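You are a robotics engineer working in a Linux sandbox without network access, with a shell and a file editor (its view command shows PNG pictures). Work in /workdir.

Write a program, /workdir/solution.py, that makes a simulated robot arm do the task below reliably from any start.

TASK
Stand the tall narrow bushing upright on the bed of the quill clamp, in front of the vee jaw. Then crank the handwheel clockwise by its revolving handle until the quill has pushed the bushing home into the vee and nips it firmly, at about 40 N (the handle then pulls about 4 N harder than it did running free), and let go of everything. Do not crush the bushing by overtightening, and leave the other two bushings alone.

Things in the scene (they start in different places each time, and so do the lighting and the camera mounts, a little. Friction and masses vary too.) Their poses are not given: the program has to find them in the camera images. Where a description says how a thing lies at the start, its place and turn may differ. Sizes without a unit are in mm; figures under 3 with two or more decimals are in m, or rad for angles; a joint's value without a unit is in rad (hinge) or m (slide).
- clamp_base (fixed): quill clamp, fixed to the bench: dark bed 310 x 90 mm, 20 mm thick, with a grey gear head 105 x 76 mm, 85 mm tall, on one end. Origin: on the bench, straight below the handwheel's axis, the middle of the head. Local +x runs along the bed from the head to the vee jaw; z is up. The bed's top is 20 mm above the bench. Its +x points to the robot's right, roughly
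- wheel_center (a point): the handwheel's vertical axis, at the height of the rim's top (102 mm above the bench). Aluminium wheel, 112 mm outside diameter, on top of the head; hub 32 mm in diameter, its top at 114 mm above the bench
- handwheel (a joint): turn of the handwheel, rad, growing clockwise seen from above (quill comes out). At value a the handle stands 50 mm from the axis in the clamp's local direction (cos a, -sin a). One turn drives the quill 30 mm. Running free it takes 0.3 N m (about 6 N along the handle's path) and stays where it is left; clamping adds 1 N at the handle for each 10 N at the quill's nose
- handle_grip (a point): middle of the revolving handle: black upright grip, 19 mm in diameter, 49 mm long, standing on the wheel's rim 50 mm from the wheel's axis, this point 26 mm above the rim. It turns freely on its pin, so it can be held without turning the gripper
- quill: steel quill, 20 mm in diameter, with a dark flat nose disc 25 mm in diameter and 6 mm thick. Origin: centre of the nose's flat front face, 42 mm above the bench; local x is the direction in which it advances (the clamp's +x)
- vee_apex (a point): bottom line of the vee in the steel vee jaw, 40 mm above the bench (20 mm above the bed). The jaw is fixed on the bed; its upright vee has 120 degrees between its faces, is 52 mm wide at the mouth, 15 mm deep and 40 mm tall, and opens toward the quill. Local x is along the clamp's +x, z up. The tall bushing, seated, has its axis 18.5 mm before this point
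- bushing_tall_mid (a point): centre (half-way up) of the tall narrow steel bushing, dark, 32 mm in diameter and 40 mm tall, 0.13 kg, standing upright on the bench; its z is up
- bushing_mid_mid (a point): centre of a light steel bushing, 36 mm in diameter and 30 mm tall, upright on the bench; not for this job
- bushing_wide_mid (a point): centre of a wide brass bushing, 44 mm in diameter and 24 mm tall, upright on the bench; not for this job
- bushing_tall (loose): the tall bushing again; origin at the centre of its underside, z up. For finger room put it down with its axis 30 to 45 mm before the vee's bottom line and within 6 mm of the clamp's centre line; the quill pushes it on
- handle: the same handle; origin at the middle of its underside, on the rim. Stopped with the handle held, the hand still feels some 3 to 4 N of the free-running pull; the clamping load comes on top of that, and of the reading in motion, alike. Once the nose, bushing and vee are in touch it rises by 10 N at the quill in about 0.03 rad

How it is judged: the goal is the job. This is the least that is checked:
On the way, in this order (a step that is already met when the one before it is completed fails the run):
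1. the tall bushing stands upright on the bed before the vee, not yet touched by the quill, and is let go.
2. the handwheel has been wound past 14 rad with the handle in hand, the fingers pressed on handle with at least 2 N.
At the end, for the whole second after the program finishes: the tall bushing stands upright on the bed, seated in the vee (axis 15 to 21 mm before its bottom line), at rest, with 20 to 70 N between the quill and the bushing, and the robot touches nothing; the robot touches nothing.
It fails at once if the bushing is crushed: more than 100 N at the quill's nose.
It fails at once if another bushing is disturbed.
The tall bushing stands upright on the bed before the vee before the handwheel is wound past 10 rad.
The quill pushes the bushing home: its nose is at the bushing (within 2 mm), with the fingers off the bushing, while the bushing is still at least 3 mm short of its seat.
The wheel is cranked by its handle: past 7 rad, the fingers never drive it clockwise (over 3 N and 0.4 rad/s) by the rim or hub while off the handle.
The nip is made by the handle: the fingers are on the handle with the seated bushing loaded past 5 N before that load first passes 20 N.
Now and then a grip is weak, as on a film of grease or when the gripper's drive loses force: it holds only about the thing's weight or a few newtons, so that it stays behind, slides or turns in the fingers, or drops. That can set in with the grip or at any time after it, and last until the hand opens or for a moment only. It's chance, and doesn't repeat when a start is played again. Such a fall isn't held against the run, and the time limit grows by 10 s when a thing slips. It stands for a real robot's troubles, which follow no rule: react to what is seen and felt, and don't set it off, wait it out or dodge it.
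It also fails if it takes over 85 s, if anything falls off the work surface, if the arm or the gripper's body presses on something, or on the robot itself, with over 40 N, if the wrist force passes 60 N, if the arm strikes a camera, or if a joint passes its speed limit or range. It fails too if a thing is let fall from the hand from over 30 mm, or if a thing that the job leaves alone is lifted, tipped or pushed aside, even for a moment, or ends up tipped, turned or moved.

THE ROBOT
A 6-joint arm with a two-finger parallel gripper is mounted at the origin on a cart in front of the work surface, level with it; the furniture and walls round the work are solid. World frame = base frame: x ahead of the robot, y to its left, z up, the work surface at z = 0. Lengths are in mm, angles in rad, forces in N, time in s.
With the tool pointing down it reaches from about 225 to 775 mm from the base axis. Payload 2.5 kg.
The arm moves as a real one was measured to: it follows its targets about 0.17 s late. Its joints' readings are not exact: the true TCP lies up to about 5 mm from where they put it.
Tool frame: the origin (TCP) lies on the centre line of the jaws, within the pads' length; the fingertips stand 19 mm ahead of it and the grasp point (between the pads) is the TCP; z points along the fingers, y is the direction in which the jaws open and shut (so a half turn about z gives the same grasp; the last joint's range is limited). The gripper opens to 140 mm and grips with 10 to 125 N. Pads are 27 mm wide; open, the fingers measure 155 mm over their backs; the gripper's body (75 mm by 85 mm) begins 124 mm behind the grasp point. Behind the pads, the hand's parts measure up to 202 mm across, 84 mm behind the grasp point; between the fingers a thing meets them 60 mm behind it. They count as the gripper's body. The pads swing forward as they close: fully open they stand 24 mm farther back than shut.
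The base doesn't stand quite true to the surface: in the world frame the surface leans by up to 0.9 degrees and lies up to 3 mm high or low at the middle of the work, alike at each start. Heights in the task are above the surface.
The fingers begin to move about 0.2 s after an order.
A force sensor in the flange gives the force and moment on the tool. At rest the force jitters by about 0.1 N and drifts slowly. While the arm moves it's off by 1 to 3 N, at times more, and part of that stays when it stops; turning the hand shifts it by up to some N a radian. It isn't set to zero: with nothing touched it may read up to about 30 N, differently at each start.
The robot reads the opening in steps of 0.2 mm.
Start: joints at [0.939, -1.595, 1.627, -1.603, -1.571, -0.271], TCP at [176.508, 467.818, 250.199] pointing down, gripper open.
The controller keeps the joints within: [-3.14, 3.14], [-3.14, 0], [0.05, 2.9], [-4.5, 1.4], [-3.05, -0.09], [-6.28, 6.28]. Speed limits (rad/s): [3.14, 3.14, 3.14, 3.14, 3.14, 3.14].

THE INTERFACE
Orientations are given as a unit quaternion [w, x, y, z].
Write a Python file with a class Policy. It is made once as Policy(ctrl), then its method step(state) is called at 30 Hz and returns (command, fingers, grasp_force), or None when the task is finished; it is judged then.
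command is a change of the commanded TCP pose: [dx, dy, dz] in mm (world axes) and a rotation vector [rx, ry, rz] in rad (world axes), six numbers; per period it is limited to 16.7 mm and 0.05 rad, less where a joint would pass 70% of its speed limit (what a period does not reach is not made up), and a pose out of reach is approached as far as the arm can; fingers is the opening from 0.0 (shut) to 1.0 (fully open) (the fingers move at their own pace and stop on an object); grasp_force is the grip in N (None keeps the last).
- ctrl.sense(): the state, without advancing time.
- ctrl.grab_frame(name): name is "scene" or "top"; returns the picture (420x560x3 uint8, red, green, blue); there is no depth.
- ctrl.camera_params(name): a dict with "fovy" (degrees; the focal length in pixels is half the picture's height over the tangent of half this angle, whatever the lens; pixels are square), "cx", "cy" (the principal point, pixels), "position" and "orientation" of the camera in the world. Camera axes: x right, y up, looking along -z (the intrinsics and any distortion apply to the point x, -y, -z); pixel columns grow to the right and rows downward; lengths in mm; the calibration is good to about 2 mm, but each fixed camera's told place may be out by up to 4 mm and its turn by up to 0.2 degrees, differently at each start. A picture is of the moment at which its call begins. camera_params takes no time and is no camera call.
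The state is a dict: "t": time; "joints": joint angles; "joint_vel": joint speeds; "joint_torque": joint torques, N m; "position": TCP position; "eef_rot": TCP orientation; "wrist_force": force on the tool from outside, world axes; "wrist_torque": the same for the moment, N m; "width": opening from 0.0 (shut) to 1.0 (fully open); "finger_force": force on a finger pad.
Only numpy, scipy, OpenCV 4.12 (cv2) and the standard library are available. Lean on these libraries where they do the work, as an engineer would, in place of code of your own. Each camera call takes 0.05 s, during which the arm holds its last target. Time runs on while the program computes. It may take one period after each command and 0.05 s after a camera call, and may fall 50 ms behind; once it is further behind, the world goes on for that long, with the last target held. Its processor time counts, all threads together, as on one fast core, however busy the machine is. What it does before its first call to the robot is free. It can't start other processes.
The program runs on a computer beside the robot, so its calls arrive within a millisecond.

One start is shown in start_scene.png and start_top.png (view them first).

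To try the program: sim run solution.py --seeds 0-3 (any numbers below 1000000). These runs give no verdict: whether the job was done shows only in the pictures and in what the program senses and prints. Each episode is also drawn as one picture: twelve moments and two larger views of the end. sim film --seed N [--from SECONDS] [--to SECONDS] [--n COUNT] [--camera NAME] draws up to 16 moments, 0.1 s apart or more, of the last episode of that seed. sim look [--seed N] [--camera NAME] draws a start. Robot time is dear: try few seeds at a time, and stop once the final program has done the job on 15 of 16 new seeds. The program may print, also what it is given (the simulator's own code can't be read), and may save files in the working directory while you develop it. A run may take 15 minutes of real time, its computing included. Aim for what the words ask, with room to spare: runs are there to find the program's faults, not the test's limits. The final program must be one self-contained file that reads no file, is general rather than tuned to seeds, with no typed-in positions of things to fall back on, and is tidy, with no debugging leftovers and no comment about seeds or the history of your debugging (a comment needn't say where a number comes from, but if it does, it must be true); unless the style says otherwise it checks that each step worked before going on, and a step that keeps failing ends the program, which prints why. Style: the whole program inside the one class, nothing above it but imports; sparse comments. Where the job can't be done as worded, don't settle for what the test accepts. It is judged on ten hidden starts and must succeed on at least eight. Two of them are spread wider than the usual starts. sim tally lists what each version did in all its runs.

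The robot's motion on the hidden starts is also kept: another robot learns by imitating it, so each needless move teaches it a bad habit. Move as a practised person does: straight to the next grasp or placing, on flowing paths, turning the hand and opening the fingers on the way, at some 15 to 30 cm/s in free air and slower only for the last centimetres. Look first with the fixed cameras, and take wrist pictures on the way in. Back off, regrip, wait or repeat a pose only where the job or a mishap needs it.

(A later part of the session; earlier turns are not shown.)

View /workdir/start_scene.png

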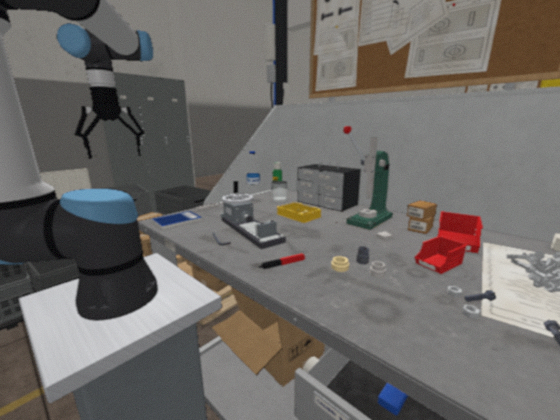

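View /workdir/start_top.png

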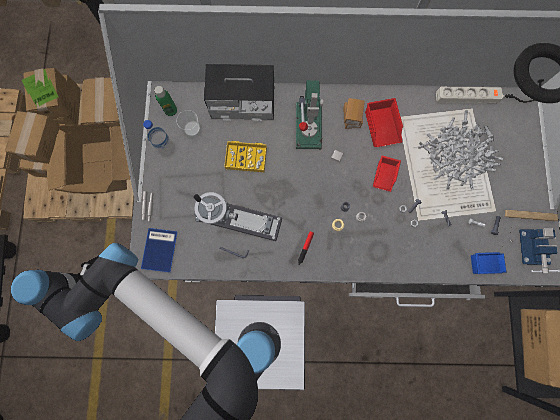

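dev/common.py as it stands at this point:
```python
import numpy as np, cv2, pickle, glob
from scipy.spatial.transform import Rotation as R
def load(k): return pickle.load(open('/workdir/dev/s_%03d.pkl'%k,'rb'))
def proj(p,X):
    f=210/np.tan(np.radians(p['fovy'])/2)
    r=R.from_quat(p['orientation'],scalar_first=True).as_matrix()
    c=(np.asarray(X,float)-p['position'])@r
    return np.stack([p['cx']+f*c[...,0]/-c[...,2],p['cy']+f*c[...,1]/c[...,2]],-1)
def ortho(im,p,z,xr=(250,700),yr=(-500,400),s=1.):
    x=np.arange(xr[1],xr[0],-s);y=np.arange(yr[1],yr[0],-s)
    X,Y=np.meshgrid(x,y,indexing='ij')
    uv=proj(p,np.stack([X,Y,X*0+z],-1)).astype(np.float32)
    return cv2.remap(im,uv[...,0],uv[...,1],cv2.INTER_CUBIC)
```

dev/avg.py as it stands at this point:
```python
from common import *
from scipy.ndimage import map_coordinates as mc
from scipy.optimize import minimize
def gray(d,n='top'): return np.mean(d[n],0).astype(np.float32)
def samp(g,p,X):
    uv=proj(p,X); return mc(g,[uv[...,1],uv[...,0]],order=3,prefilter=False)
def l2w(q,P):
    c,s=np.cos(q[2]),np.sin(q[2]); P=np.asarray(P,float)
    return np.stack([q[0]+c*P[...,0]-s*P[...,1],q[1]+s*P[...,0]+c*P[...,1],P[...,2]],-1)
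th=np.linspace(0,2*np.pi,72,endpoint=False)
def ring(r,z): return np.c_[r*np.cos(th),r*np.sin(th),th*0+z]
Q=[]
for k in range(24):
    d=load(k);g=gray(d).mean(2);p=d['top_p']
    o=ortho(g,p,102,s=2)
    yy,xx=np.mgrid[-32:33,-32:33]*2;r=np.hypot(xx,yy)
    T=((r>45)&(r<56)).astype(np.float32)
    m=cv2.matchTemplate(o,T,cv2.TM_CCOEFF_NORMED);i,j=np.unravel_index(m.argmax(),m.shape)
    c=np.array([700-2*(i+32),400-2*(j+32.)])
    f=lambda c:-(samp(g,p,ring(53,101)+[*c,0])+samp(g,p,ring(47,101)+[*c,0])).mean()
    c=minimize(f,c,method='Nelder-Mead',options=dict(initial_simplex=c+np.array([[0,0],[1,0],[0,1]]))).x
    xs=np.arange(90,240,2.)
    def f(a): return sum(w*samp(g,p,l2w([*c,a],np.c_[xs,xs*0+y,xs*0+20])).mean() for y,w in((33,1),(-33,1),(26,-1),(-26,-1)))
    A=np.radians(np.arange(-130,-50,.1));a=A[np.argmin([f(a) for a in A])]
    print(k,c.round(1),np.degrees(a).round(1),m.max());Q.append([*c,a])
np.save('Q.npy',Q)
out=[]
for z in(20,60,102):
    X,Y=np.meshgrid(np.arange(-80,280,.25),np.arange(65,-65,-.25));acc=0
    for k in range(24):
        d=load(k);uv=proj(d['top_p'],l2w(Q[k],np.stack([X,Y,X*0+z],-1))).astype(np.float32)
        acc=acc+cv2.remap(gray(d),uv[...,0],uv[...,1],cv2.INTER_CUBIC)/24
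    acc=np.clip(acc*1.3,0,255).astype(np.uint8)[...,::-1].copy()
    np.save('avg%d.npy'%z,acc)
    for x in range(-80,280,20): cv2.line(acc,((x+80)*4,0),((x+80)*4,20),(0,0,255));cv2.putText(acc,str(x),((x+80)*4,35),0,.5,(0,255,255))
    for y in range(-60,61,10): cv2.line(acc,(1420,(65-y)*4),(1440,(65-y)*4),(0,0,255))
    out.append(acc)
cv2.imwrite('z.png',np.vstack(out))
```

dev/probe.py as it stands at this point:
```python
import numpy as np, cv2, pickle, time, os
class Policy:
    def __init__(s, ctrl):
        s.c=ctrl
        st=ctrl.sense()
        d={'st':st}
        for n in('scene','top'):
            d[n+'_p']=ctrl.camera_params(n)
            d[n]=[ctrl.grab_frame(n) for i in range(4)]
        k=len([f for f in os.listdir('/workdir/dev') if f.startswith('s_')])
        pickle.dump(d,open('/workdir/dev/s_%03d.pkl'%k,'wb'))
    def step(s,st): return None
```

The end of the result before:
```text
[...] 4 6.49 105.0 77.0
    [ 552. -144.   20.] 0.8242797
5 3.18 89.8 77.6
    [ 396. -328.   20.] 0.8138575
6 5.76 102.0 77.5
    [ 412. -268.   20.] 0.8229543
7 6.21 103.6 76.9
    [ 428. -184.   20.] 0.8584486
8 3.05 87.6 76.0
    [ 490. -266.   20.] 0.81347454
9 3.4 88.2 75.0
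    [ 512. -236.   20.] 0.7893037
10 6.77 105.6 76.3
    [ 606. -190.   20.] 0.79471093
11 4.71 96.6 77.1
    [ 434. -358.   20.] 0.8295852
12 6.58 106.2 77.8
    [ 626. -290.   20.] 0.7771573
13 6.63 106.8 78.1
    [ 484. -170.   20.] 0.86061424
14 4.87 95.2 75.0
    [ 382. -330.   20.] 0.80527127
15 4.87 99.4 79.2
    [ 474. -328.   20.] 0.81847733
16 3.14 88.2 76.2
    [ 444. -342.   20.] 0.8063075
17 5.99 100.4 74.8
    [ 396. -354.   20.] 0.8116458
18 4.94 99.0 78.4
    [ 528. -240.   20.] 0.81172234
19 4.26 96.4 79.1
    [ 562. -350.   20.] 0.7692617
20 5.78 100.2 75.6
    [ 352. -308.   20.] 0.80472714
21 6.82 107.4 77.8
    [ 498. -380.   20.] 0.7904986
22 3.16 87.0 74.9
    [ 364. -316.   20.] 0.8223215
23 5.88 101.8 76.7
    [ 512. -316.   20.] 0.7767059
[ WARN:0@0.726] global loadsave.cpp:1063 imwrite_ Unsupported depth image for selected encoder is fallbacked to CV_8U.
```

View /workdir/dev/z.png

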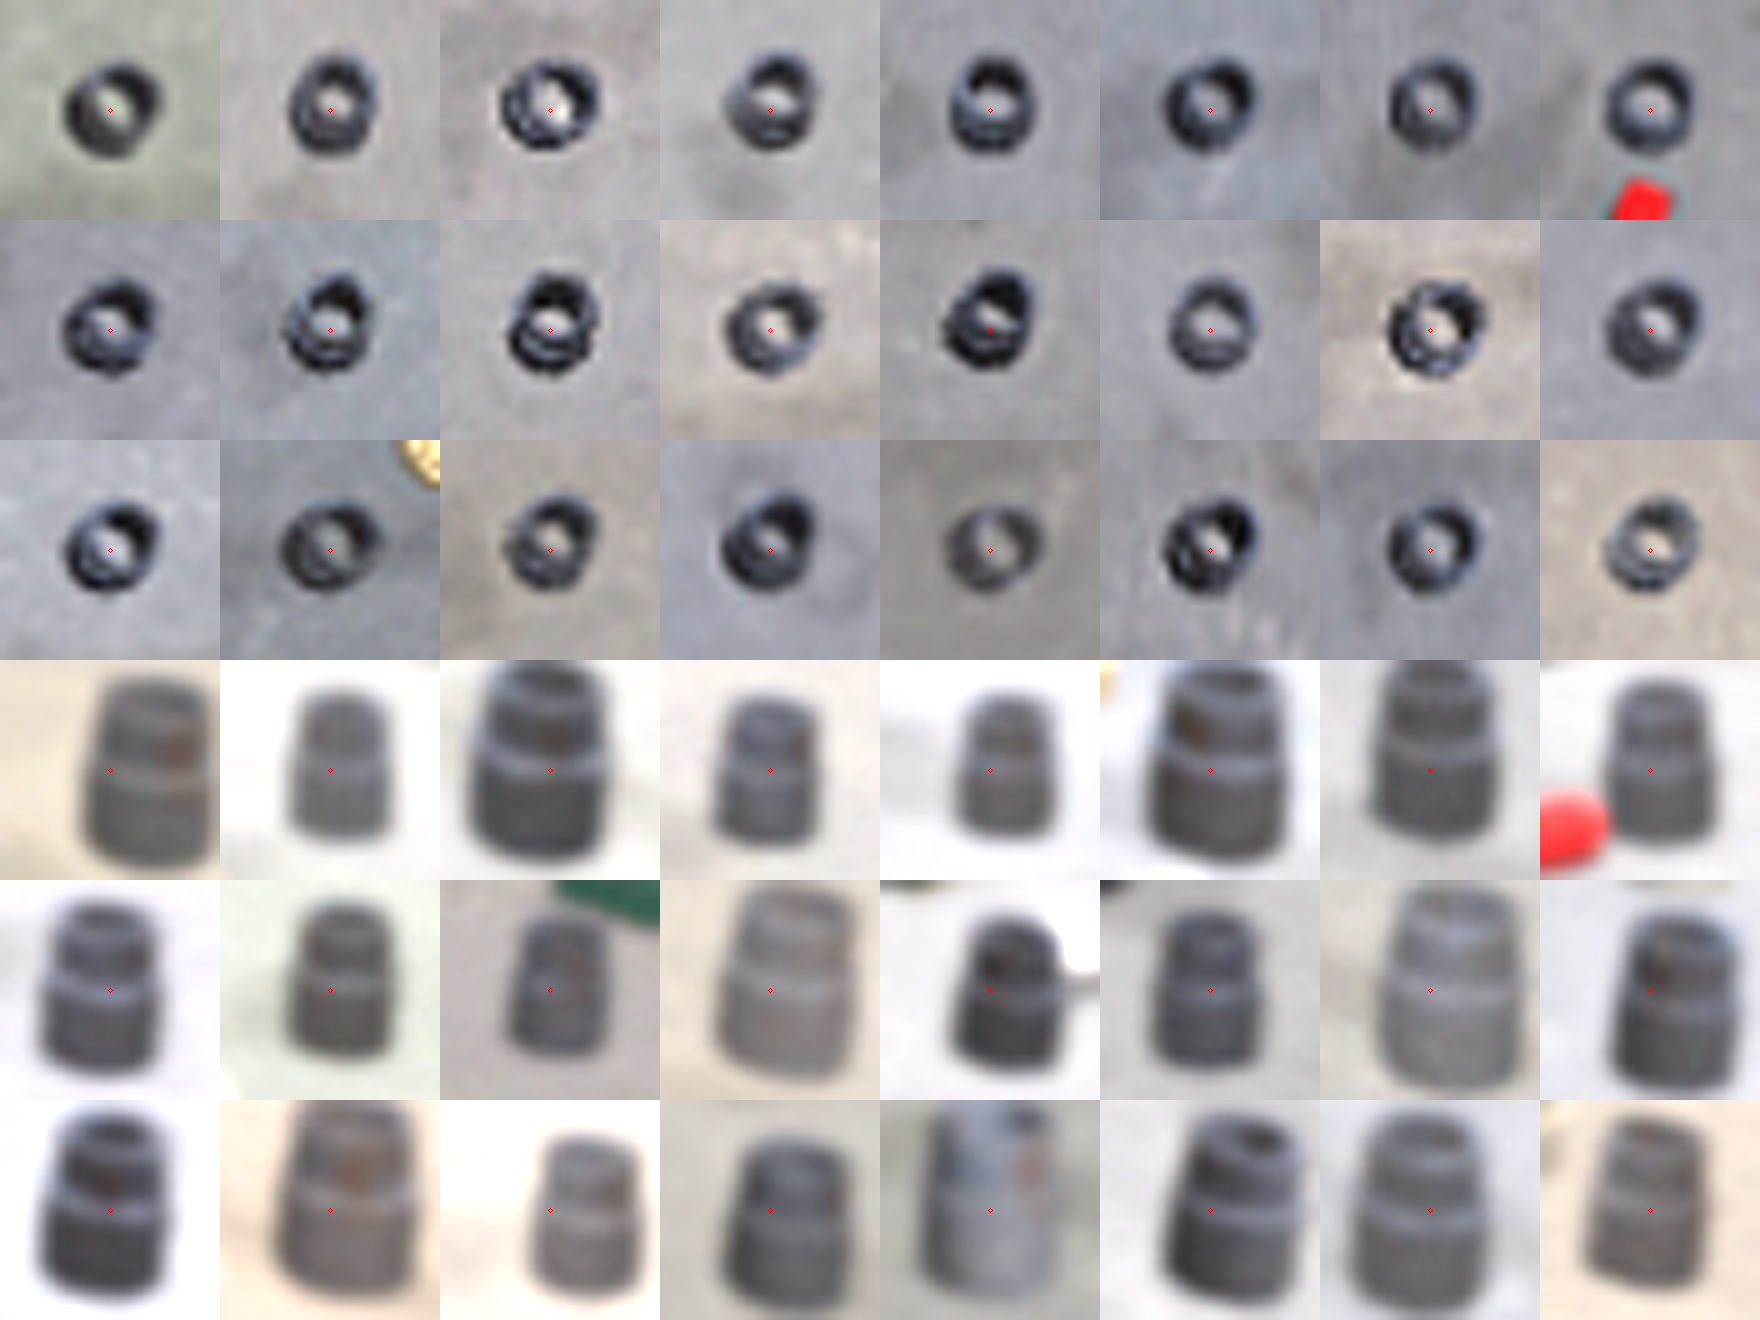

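```bash
cd /workdir/dev; cat > ex1.py <<'E'
import numpy as np, cv2, pickle, os
from scipy.spatial.transform import Rotation as R
from scipy.ndimage import map_coordinates as mc
from scipy.optimize import minimize
def proj(p,X):
    f=210/np.tan(np.radians(p['fovy'])/2)
    r=R.from_quat(p['orientation'],scalar_first=True).as_matrix()
    c=(np.asarray(X,float)-p['position'])@r
    return np.stack([p['cx']+f*c[...,0]/-c[...,2],p['cy']+f*c[...,1]/c[...,2]],-1)
def ortho(im,p,z,xr=(250,700),yr=(-500,400),s=1.):
    x=np.arange(xr[1],xr[0],-s);y=np.arange(yr[1],yr[0],-s)
    X,Y=np.meshgrid(x,y,indexing='ij')
    uv=proj(p,np.stack([X,Y,X*0+z],-1)).astype(np.float32)
    return cv2.remap(im,uv[...,0],uv[...,1],cv2.INTER_CUBIC)
def samp(g,p,X):
    uv=proj(p,X); return mc(g,[uv[...,1],uv[...,0]],order=3,prefilter=False)
def l2w(q,P):
    c,s=np.cos(q[2]),np.sin(q[2]); P=np.asarray(P,float)
    return np.stack([q[0]+c*P[...,0]-s*P[...,1],q[1]+s*P[...,0]+c*P[...,1],P[...,2]],-1)
th=np.linspace(0,2*np.pi,72,endpoint=False)
def ring(r,z): return np.c_[r*np.cos(th),r*np.sin(th),th*0+z]
class Policy:
    def __init__(s,c):
        s.c=c;s.st=c.sense();s.log=[];s.pics=[];s.g=s.run();s.f=1.;s.F=40
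        s.pos=s.st['position'].copy();m=R.from_quat(s.st['eef_rot'],scalar_first=True).as_matrix();s.yaw=np.arctan2(m[1,1],m[0,1])
        s.P={n:c.camera_params(n) for n in('top','scene')}
    def snap(s,tag):
        s.pics.append(dict(tag=tag,st=s.c.sense(),top=s.c.grab_frame('top'),scene=s.c.grab_frame('scene')))
    def move(s,p,yaw,T,w=.4):
        p0,y0=s.pos.copy(),s.yaw;n=int(T*30)
        for i in range(1,n+1):
            u=i/n;u=u**3*(10-15*u+6*u*u);yield p0+(np.array(p)-p0)*u,y0+(yaw-y0)*u
        for i in range(int(w*30)): yield s.pos,s.yaw
    def run(s):
        s.snap('start');g=s.pics[0]['top'].mean(2).astype(np.float32);p=s.P['top']
        o=ortho(g,p,102,s=2)
        yy,xx=np.mgrid[-32:33,-32:33]*2;r=np.hypot(xx,yy)
        m=cv2.matchTemplate(o,((r>45)&(r<56)).astype(np.float32),cv2.TM_CCOEFF_NORMED);i,j=np.unravel_index(m.argmax(),m.shape)
        c=np.array([700-2*(i+32),400-2*(j+32.)])
        f=lambda c:-(samp(g,p,ring(53,101)+[*c,0])+samp(g,p,ring(47,101)+[*c,0])).mean()
        c=minimize(f,c,method='Nelder-Mead',options=dict(initial_simplex=c+np.array([[0,0],[1,0],[0,1]]))).x
        xs=np.arange(90,240,2.)
        def f(a): return sum(w*samp(g,p,l2w([*c,a],np.c_[xs,xs*0+y,xs*0+20])).mean() for y,w in((33,1),(-33,1),(26,-1),(-26,-1)))
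        A=np.radians(np.arange(-130,-50,.2));q=[*c,A[np.argmin([f(a) for a in A])]]
        A=np.radians(np.arange(0,360,1.))
        v=sum(samp(g,p,l2w(q,np.c_[(50+dr)*np.cos(A+da),-(50+dr)*np.sin(A+da),A*0+z])) for z in(115,130,145) for dr,da in((0,0),(0,.13),(0,-.13),(6,0),(-6,0)))
        a=A[v.argmin()]
        o=ortho(g,p,20,xr=(300,700),yr=(-480,-80),s=2)
        yy,xx=np.mgrid[-14:15,-14:15]*2;r=np.hypot(xx,yy)
        m=cv2.matchTemplate(o,-((r>8)&(r<17)).astype(np.float32),cv2.TM_CCOEFF_NORMED);i,j=np.unravel_index(m.argmax(),m.shape)
        b=np.array([700-2*(i+14),-80-2*(j+14.)]);s.info=dict(q=q,a=a,b=b);print(s.info)
        Y=q[2]+np.pi/2;s.f=.45
        yield from s.move([*c,230],Y,2);s.snap('mid')
        yield from s.move([*b,150],Y,2.5);s.snap('hi')
        yield from s.move([*b,75],Y,1);s.snap('hover')
        yield from s.move([*b,29],Y,1);s.snap('around')
        s.f=0;yield from s.move([*b,29],Y,1);s.snap('grasp')
        yield from s.move([*b,110],Y,1);s.snap('lift')
        t=l2w(q,[160,0,0])[:2]
        yield from s.move([*t,110],Y,2);s.snap('over')
        yield from s.move([*t,62],Y,1);s.snap('low')
        f0=s.st['wrist_force'][2]
        while s.st['wrist_force'][2]-f0<4 and s.pos[2]>35: yield s.pos-[0,0,.3],s.yaw
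        print('touch',s.st['position'],s.pos)
        yield from s.move(s.st['position'],Y,.1);s.snap('touch')
        s.f=.4;yield from s.move(s.pos,Y,.5);s.snap('open')
        yield from s.move([*t,200],Y,1.2)
        h=l2w(q,[50*np.cos(a),-50*np.sin(a),0])[:2]
        yield from s.move([*h,200],Y,1.2);s.snap('overh')
        yield from s.move([*h,136],Y,1);s.snap('aroundh')
        s.F=15;s.f=0;yield from s.move(s.pos,Y,1);s.snap('graspedh')
        p0=s.pos.copy()
        for d in([1.5,0,0],[-1.5,0,0],[0,0,0],[0,1.5,0],[0,-1.5,0],[0,0,0]):
            yield from s.move(p0+d,Y,.2,.5)
        s.f=.4;yield from s.move(s.pos,Y,.5)
        k=len([f for f in os.listdir('/workdir/dev') if f.startswith('e_')])
        pickle.dump(dict(log=s.log,pics=s.pics,P=s.P,info=s.info),open('/workdir/dev/e_%03d.pkl'%k,'wb'))
    def step(s,st):
        s.st=st
        try:p,y=next(s.g)
        except StopIteration:return None
        d=np.r_[p-s.pos,0,0,y-s.yaw];s.pos=np.array(p,float);s.yaw=y
        s.log.append(dict(st,cmd=s.pos.copy(),f=s.f))
        return d,s.f,s.F
E
cd ..; sim run dev/ex1.py --seeds 3; cd dev; cat > v1.py <<'E'
from common import *
import sys
d=pickle.load(open('e_%03d.pkl'%int(sys.argv[1]),'rb'))
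rows=[]
for n in('top','scene'):
    L=[]
    for P in d['pics'][1:13]:
        c=proj(d['P'][n],P['st']['position']+[0,0,30]).round()
        im=cv2.resize(cv2.getRectSubPix(P[n],(80,80),tuple(c)),None,fx=4,fy=4,interpolation=cv2.INTER_CUBIC)
        im=np.clip(im*1.4,0,255).astype(np.uint8)
        m=R.from_quat(P['st']['eef_rot'],scalar_first=True).as_matrix();w=P['st']['width']*70
        for y in(-w,w):
            for x in(-13.5,13.5):
                u=(proj(d['P'][n],P['st']['position']+m@[x,y,19])-c)*4+159.5
                cv2.circle(im,tuple(u.round().astype(int)),1,(255,0,0),-1)
        cv2.putText(im,P['tag'],(5,15),0,.5,(255,255,0));L.append(im)
    rows+=[np.hstack(L[:6]),np.hstack(L[6:])]
cv2.imwrite('z.png',np.vstack(rows)[...,::-1])
E
python3 v1.py 0
```

View /workdir/dev/z.png

```text
seed 3: ran (31.52 s, 0.08 s of it while the program computed)
  peaks (forces smoothed over 0.04 s; joint_speed as a share of its limit): {'wrist_N': 15.69, 'joint_speed': 0.43}
  printed:
    {'q': [np.float64(417.2114200278884), np.float64(116.70384529116563), np.float64(-1.5254177662430863)], 'a': np.float64(5.969026041820607), 'b': array([ 372., -328.])}
    touch [424.39594184 -43.10031577  49.54622716] [424.46949813 -43.13144588  48.2       ]
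seed 3 drawn, picture: /workdir/pics/film_25_3.png
1 run
```

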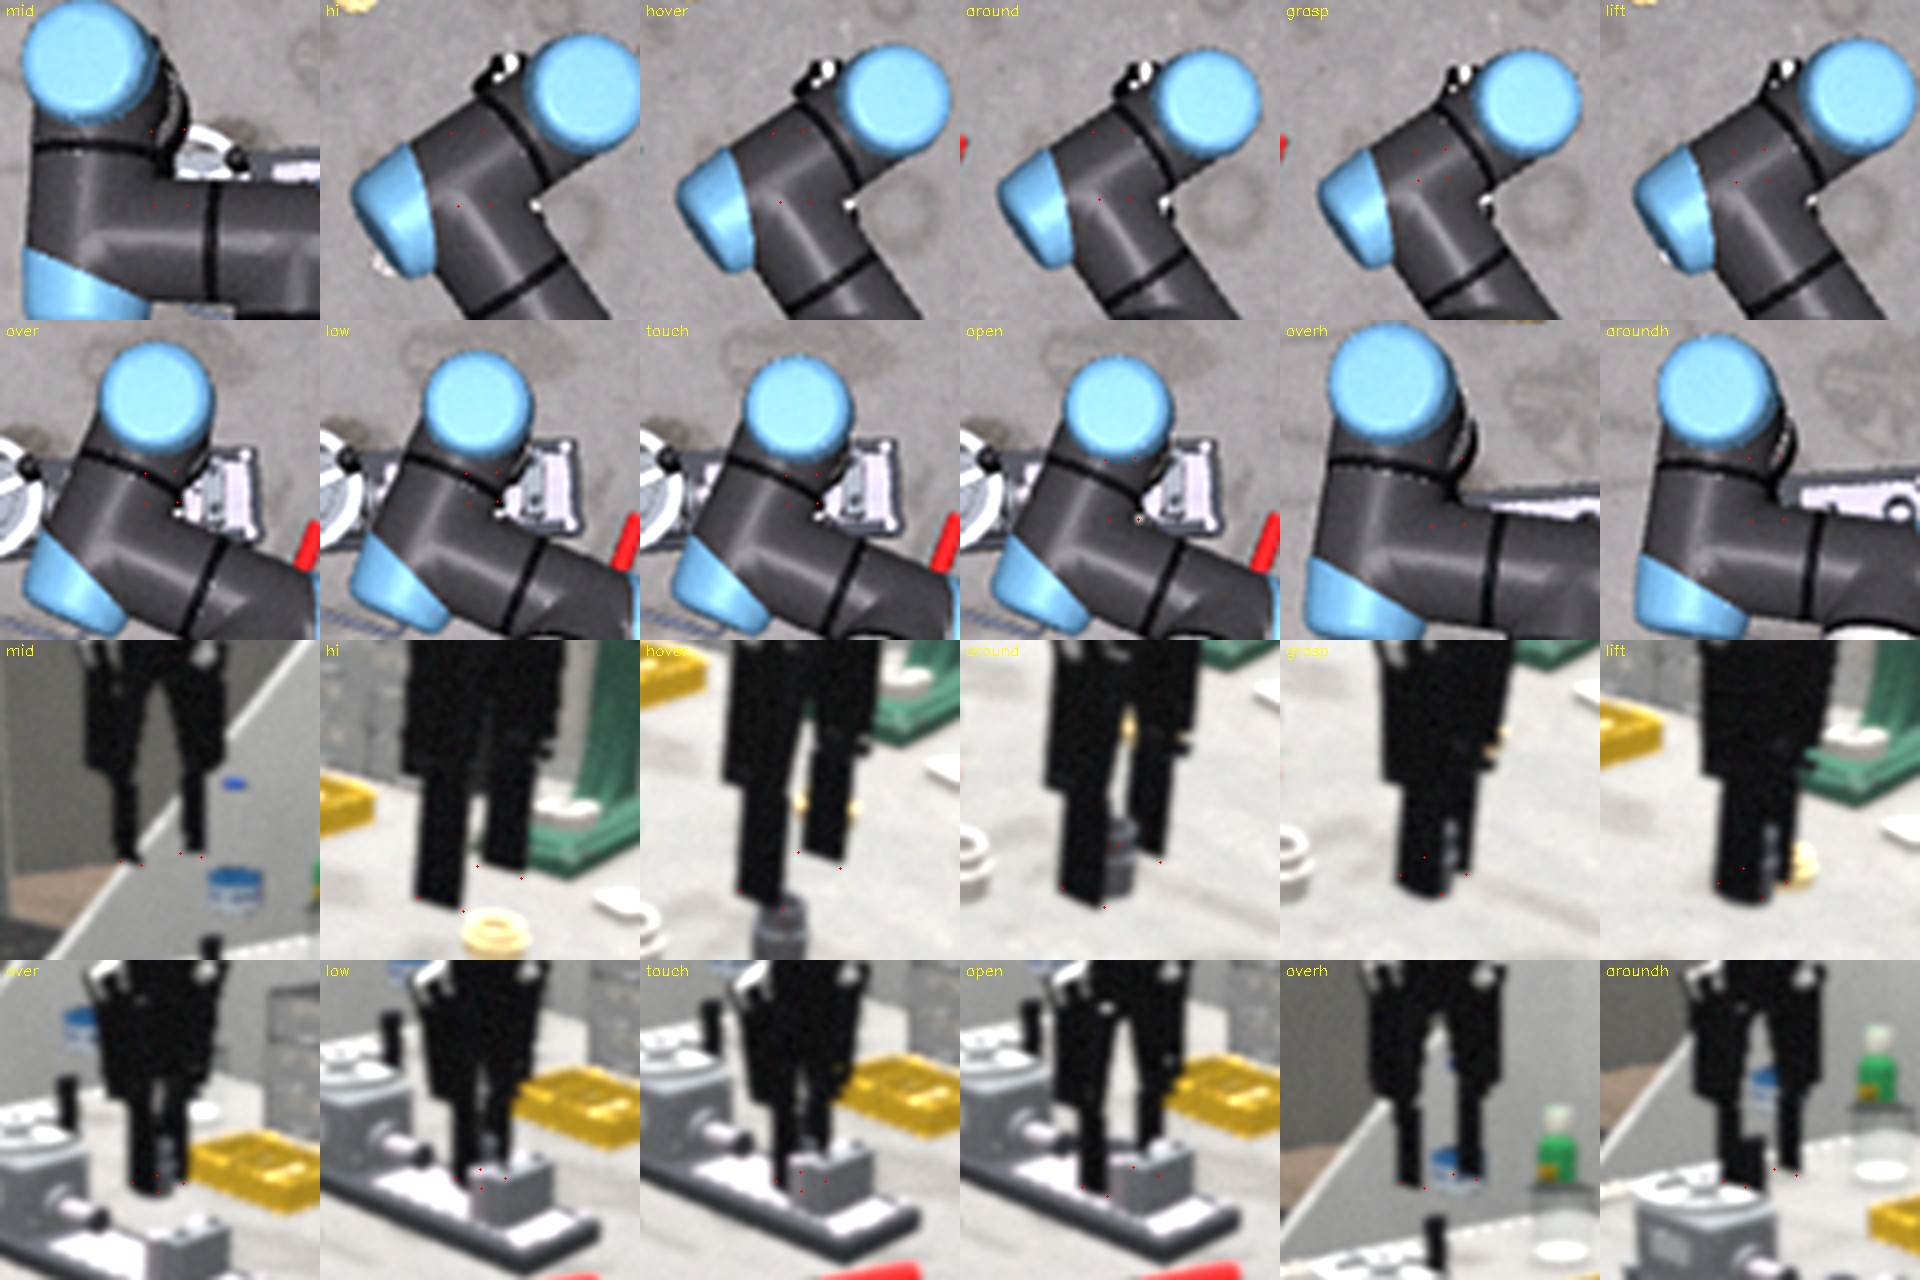

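```bash
cd /workdir/dev; python3 -c "import matplotlib; print(matplotlib.__version__)"; cat > plot.py <<'E'
import numpy as np, cv2
def plot(t,panels,fn='z.png',W=1800,H=260):
    out=[];cols=[(0,0,220),(0,150,0),(220,0,0),(0,0,0),(200,0,200),(0,160,200)]
    t=np.asarray(t)
    for name,Y in panels:
        Y=np.asarray(Y,float).reshape(len(t),-1);im=np.full((H,W,3),255,np.uint8)
        lo,hi=np.nanmin(Y),np.nanmax(Y)+1e-6
        fx=lambda t_:60+(t_-t.min())/(t.max()-t.min())*(W-70);fy=lambda y:H-20-(y-lo)/(hi-lo)*(H-30)
        def ticks(a,b,n):
            s=10**np.floor(np.log10((b-a)/n));s*=[m for m in(1,2,5,10) if (b-a)/(s*m)<=n][0];return np.arange(np.ceil(a/s)*s,b,s)
        for v in ticks(lo,hi,10): cv2.line(im,(60,int(fy(v))),(W,int(fy(v))),(220,220,220));cv2.putText(im,'%g'%round(v,4),(2,int(fy(v))+4),0,.4,(0,0,0))
        for v in ticks(t.min(),t.max(),35): cv2.line(im,(int(fx(v)),0),(int(fx(v)),H-20),(220,220,220));cv2.putText(im,'%g'%round(v,4),(int(fx(v))-8,H-6),0,.4,(0,0,0))
        for k in range(Y.shape[1]):
            ok=np.isfinite(Y[:,k]);cv2.polylines(im,[np.c_[fx(t),fy(Y[:,k])][ok].astype(np.int32)],False,cols[k%6],1,cv2.LINE_AA)
        cv2.putText(im,name,(70,18),0,.6,(0,0,0));out.append(im)
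    cv2.imwrite(fn,np.vstack(out))
E
python3 -c "
from common import *;from plot import plot
d=pickle.load(open('e_000.pkl','rb'));L=d['log'];g=lambda k:np.array([l[k] for l in L])
t=g('t');F=g('wrist_force');F-=F[0]
plot(t,[('pos',g('position')),('F',F),('T',g('wrist_torque')-g('wrist_torque')[0]),('w',np.c_[g('width')*140,g('finger_force')]),('err',np.clip(g('position')-g('cmd'),-2,2))])
np.set_printoptions(precision=2,suppress=True,linewidth=200)
for l in L[-175::2]: print(round(l['t'],2),l['cmd'],l['position']-l['cmd'],l['wrist_force']-L[-175]['wrist_force'],round(l['width']*140,1),round(l['finger_force'],1))
for p in d['pics']: print(p['tag'],p['st']['width']*140)
"
```

View /workdir/dev/z.png

View /workdir/pics/film_25_3.png

```text
24.28 [434.8  69.9 136. ] [0.17 0.01 0.12] [0. 0. 0.] 18.0 18.9
24.35 [434.8  69.9 136. ] [0.17 0.01 0.11] [-0.03  0.22  0.03] 18.0 18.9
24.42 [434.8  69.9 136. ] [0.18 0.   0.12] [-0.18  0.13 -0.15] 18.0 18.9
24.48 [434.8  69.9 136. ] [0.18 0.01 0.12] [-0.13  0.12  0.13] 18.0 18.9
24.55 [434.8  69.9 136. ] [0.17 0.01 0.11] [-0.3   0.12 -0.15] 18.0 18.9
24.62 [434.8  69.9 136. ] [0.17 0.01 0.12] [-0.15  0.24  0.11] 18.0 18.9
24.68 [434.8  69.9 136. ] [0.18 0.01 0.12] [-0.28  0.12 -0.09] 18.0 18.9
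24.75 [434.8  69.9 136. ] [0.17 0.   0.11] [-0.27  0.18  0.06] 18.0 18.9
24.82 [434.8  69.9 136. ] [0.18 0.   0.12] [-0.32  0.14  0.17] 18.0 18.9
24.88 [434.8  69.9 136. ] [0.17 0.01 0.11] [-0.42  0.25 -0.13] 18.0 18.9
24.95 [434.8  69.9 136. ] [0.17 0.   0.11] [-0.09  0.19  0.03] 18.0 18.9
25.02 [434.86  69.9  136.  ] [0.12 0.01 0.11] [-0.45  0.39 -0.03] 18.0 18.9
25.18 [435.55  69.9  136.  ] [-0.57  0.01  0.12] [-0.14  0.26  0.18] 18.0 18.9
25.25 [436.25  69.9  136.  ] [-1.21  0.    0.11] [-1.18  0.46  0.71] 18.0 19.0
25.32 [436.3  69.9 136. ] [-1.1   0.    0.08] [-5.14 -0.1   3.79] 18.0 19.2
25.38 [436.3  69.9 136. ] [-0.93  0.01  0.05] [-8.34  0.23  6.42] 18.0 19.5
25.45 [436.3  69.9 136. ] [-0.72  0.06  0.05] [-8.67  0.74  6.64] 18.0 19.5
25.52 [436.3  69.9 136. ] [-0.59  0.1   0.04] [-8.8   0.82  6.43] 18.0 19.5
25.58 [436.3  69.9 136. ] [-0.53  0.12  0.03] [-8.95  1.04  6.19] 18.0 19.5
25.65 [436.3  69.9 136. ] [-0.5   0.13  0.04] [-9.    1.01  6.4 ] 18.0 19.5
25.72 [436.3  69.9 136. ] [-0.48  0.13  0.04] [-8.75  0.77  6.45] 18.0 19.5
25.78 [436.3  69.9 136. ] [-0.48  0.14  0.04] [-8.92  1.13  6.52] 18.0 19.5
25.85 [435.67  69.9  136.  ] [0.15 0.14 0.04] [-8.99  0.87  6.44] 18.0 19.5
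25.92 [433.93  69.9  136.  ] [1.87 0.14 0.04] [-8.32  1.16  6.11] 18.0 19.5
25.98 [433.3  69.9 136. ] [2.27 0.09 0.09] [-3.22  0.77  1.37] 18.0 19.2
26.05 [433.3  69.9 136. ] [1.9  0.1  0.16] [ 4.41  0.81 -4.93] 18.0 18.6
26.12 [433.3  69.9 136. ] [ 1.36 -0.04  0.17] [ 4.52 -0.14 -4.85] 18.0 18.6
26.18 [433.3  69.9 136. ] [ 0.98 -0.16  0.18] [ 5.23 -0.79 -4.98] 18.0 18.6
26.25 [433.3  69.9 136. ] [ 0.79 -0.21  0.17] [ 4.93 -1.11 -5.17] 18.0 18.6
26.32 [433.3  69.9 136. ] [ 0.7  -0.24  0.18] [ 5.23 -1.4  -5.11] 18.0 18.6
26.38 [433.3  69.9 136. ] [ 0.67 -0.24  0.17] [ 5.05 -1.39 -5.13] 18.0 18.6
26.45 [433.3  69.9 136. ] [ 0.65 -0.26  0.17] [ 5.06 -1.23 -5.1 ] 18.0 18.6
26.52 [433.36  69.9  136.  ] [ 0.58 -0.26  0.17] [ 4.93 -1.31 -5.08] 18.0 18.6
26.58 [434.05  69.9  136.  ] [-0.11 -0.26  0.17] [ 4.83 -1.35 -5.03] 18.0 18.6
26.65 [434.75  69.9  136.  ] [-0.76 -0.24  0.17] [ 3.67 -1.58 -4.46] 18.0 18.7
26.72 [434.8  69.9 136. ] [-0.65 -0.21  0.13] [ 0.33 -1.44 -1.41] 18.0 18.9
26.78 [434.8  69.9 136. ] [-0.48 -0.21  0.09] [-3.36 -1.29  1.68] 18.0 19.1
26.85 [434.8  69.9 136. ] [-0.39 -0.22  0.08] [-5.41 -1.67  3.14] 18.0 19.2
26.92 [434.8  69.9 136. ] [-0.34 -0.21  0.07] [-6.29 -1.94  4.01] 18.0 19.3
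26.98 [434.8  69.9 136. ] [-0.32 -0.21  0.07] [-6.6  -2.05  4.26] 18.0 19.3
27.05 [434.8  69.9 136. ] [-0.32 -0.21  0.07] [-6.91 -1.81  4.48] 18.0 19.3
27.12 [434.8  69.9 136. ] [-0.31 -0.21  0.07] [-7.01 -1.84  4.62] 18.0 19.3
27.18 [434.8  69.9 136. ] [-0.3  -0.21  0.07] [-6.99 -1.94  4.28] 18.0 19.3
27.25 [434.8   70.22 136.  ] [-0.31 -0.53  0.06] [-7.   -1.97  4.43] 18.0 19.3
27.32 [434.8   71.09 136.  ] [-0.31 -1.38  0.07] [-7.15 -2.24  4.55] 18.0 19.3
27.38 [434.8  71.4 136. ] [-0.3  -1.59  0.08] [-6.98 -3.79  4.42] 18.0 19.3
27.45 [434.8  71.4 136. ] [-0.23 -1.41  0.1 ] [-6.52 -6.27  2.87] 18.0 19.2
27.52 [434.8  71.4 136. ] [-0.17 -1.27  0.11] [-5.8  -7.96  1.91] 18.0 19.2
27.58 [434.8  71.4 136. ] [-0.13 -1.2   0.12] [-5.27 -8.88  1.69] 18.0 19.1
27.65 [434.8  71.4 136. ] [-0.1  -1.17  0.12] [-5.32 -9.54  1.58] 18.0 19.1
27.72 [434.8  71.4 136. ] [-0.08 -1.15  0.12] [-5.09 -9.69  1.7 ] 18.0 19.1
27.78 [434.8  71.4 136. ] [-0.08 -1.15  0.12] [-5.04 -9.5   1.48] 18.0 19.1
27.85 [434.8  71.4 136. ] [-0.08 -1.14  0.12] [-5.1  -9.84  1.52] 18.0 19.1
27.92 [434.8   71.29 136.  ] [-0.08 -1.04  0.12] [-5.05 -9.79  1.61] 18.0 19.1
27.98 [434.8  69.9 136. ] [-0.08  0.35  0.12] [-5.06 -9.72  1.44] 18.0 19.1
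28.05 [434.8   68.51 136.  ] [-0.07  1.59  0.12] [-5.21 -8.02  1.48] 18.0 19.1
28.12 [434.8  68.4 136. ] [-0.08  1.41  0.11] [-4.96 -3.08  1.84] 18.0 19.1
28.18 [434.8  68.4 136. ] [-0.08  1.14  0.08] [-4.16  2.1   2.22] 18.0 19.2
28.25 [434.8  68.4 136. ] [-0.09  0.99  0.07] [-4.01  4.33  2.41] 18.0 19.2
28.32 [434.8  68.4 136. ] [-0.1   0.92  0.06] [-3.78  5.82  2.24] 18.0 19.2
28.38 [434.8  68.4 136. ] [-0.1   0.89  0.05] [-3.71  6.4   2.29] 18.0 19.2
28.45 [434.8  68.4 136. ] [-0.1   0.88  0.06] [-3.69  6.83  2.28] 18.0 19.2
28.52 [434.8  68.4 136. ] [-0.1   0.87  0.06] [-3.68  6.9   2.59] 18.0 19.2
28.58 [434.8  68.4 136. ] [-0.09  0.86  0.06] [-3.66  6.98  2.32] 18.0 19.2
28.65 [434.8   68.72 136.  ] [-0.1   0.55  0.05] [-3.74  6.9   2.16] 18.0 19.2
28.72 [434.8   69.59 136.  ] [-0.1  -0.28  0.06] [-3.77  6.82  2.23] 18.0 19.2
28.78 [434.8  69.9 136. ] [-0.11 -0.47  0.06] [-3.87  5.4   2.69] 18.0 19.2
28.85 [434.8  69.9 136. ] [-0.1  -0.31  0.08] [-3.9   2.45  2.37] 18.0 19.2
28.92 [434.8  69.9 136. ] [-0.09 -0.21  0.09] [-4.07  0.47  1.78] 18.0 19.2
28.98 [434.8  69.9 136. ] [-0.09 -0.16  0.09] [-4.   -0.39  2.06] 18.0 19.2
29.05 [434.8  69.9 136. ] [-0.1  -0.13  0.08] [-4.06 -0.59  2.01] 18.0 19.2
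29.12 [434.8  69.9 136. ] [-0.09 -0.12  0.09] [-3.83 -0.91  2.05] 18.0 19.2
29.18 [434.8  69.9 136. ] [-0.09 -0.12  0.09] [-4.05 -0.81  2.2 ] 18.0 19.2
29.25 [434.8  69.9 136. ] [-0.09 -0.12  0.09] [-4.04 -0.73  2.12] 18.0 19.2
29.32 [434.8  69.9 136. ] [-0.1  -0.12  0.09] [-4.17 -0.78  2.16] 18.0 19.2
29.38 [434.8  69.9 136. ] [-0.09 -0.11  0.09] [-4.17 -0.92  2.14] 18.0 19.2
29.45 [434.8  69.9 136. ] [-0.09 -0.12  0.09] [-4.   -0.91  2.15] 18.0 19.2
29.52 [434.8  69.9 136. ] [-0.1  -0.12  0.09] [-3.96 -0.99  2.16] 18.0 19.2
29.58 [434.8  69.9 136. ] [-0.02 -0.01  0.02] [-1.51  0.11 -1.22] 31.9 0.0
29.65 [434.8  69.9 136. ] [0.   0.   0.01] [-1.59 -0.09 -1.24] 48.6 0.0
29.72 [434.8  69.9 136. ] [0. 0. 0.] [-1.48  0.13 -1.04] 55.9 0.0
29.78 [434.8  69.9 136. ] [ 0.  0. -0.] [-1.43  0.11 -1.02] 56.1 0.0
29.85 [434.8  69.9 136. ] [-0.   -0.   -0.01] [-1.51  0.24 -1.  ] 56.1 0.0
29.92 [434.8  69.9 136. ] [ 0. -0.  0.] [-1.68  0.23 -0.85] 56.1 0.0
29.98 [434.8  69.9 136. ] [-0.   -0.   -0.01] [-1.65  0.02 -1.15] 56.1 0.0
30.05 [434.8  69.9 136. ] [0. 0. 0.] [-1.65 -0.11 -1.09] 56.1 0.0
30.12 [434.8  69.9 136. ] [-0.   -0.   -0.01] [-1.48  0.13 -0.88] 56.1 0.0
30.18 [434.8  69.9 136. ] [ 0.  0. -0.] [-1.68  0.14 -0.93] 56.1 0.0
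start 139.992
mid 62.92799999999999
hi 62.92799999999999
hover 62.92799999999999
around 62.92799999999999
grasp 27.36
lift 27.36
over 27.36
low 27.36
touch 27.36
open 56.088
overh 56.088
aroundh 56.088
graspedh 18.012
Traceback (most recent call last):
  File "<string>", line 1, in <module>
    import matplotlib; print(matplotlib.__version__)
    ^^^^^^^^^^^^^^^^^
ModuleNotFoundError: No module named 'matplotlib'
```

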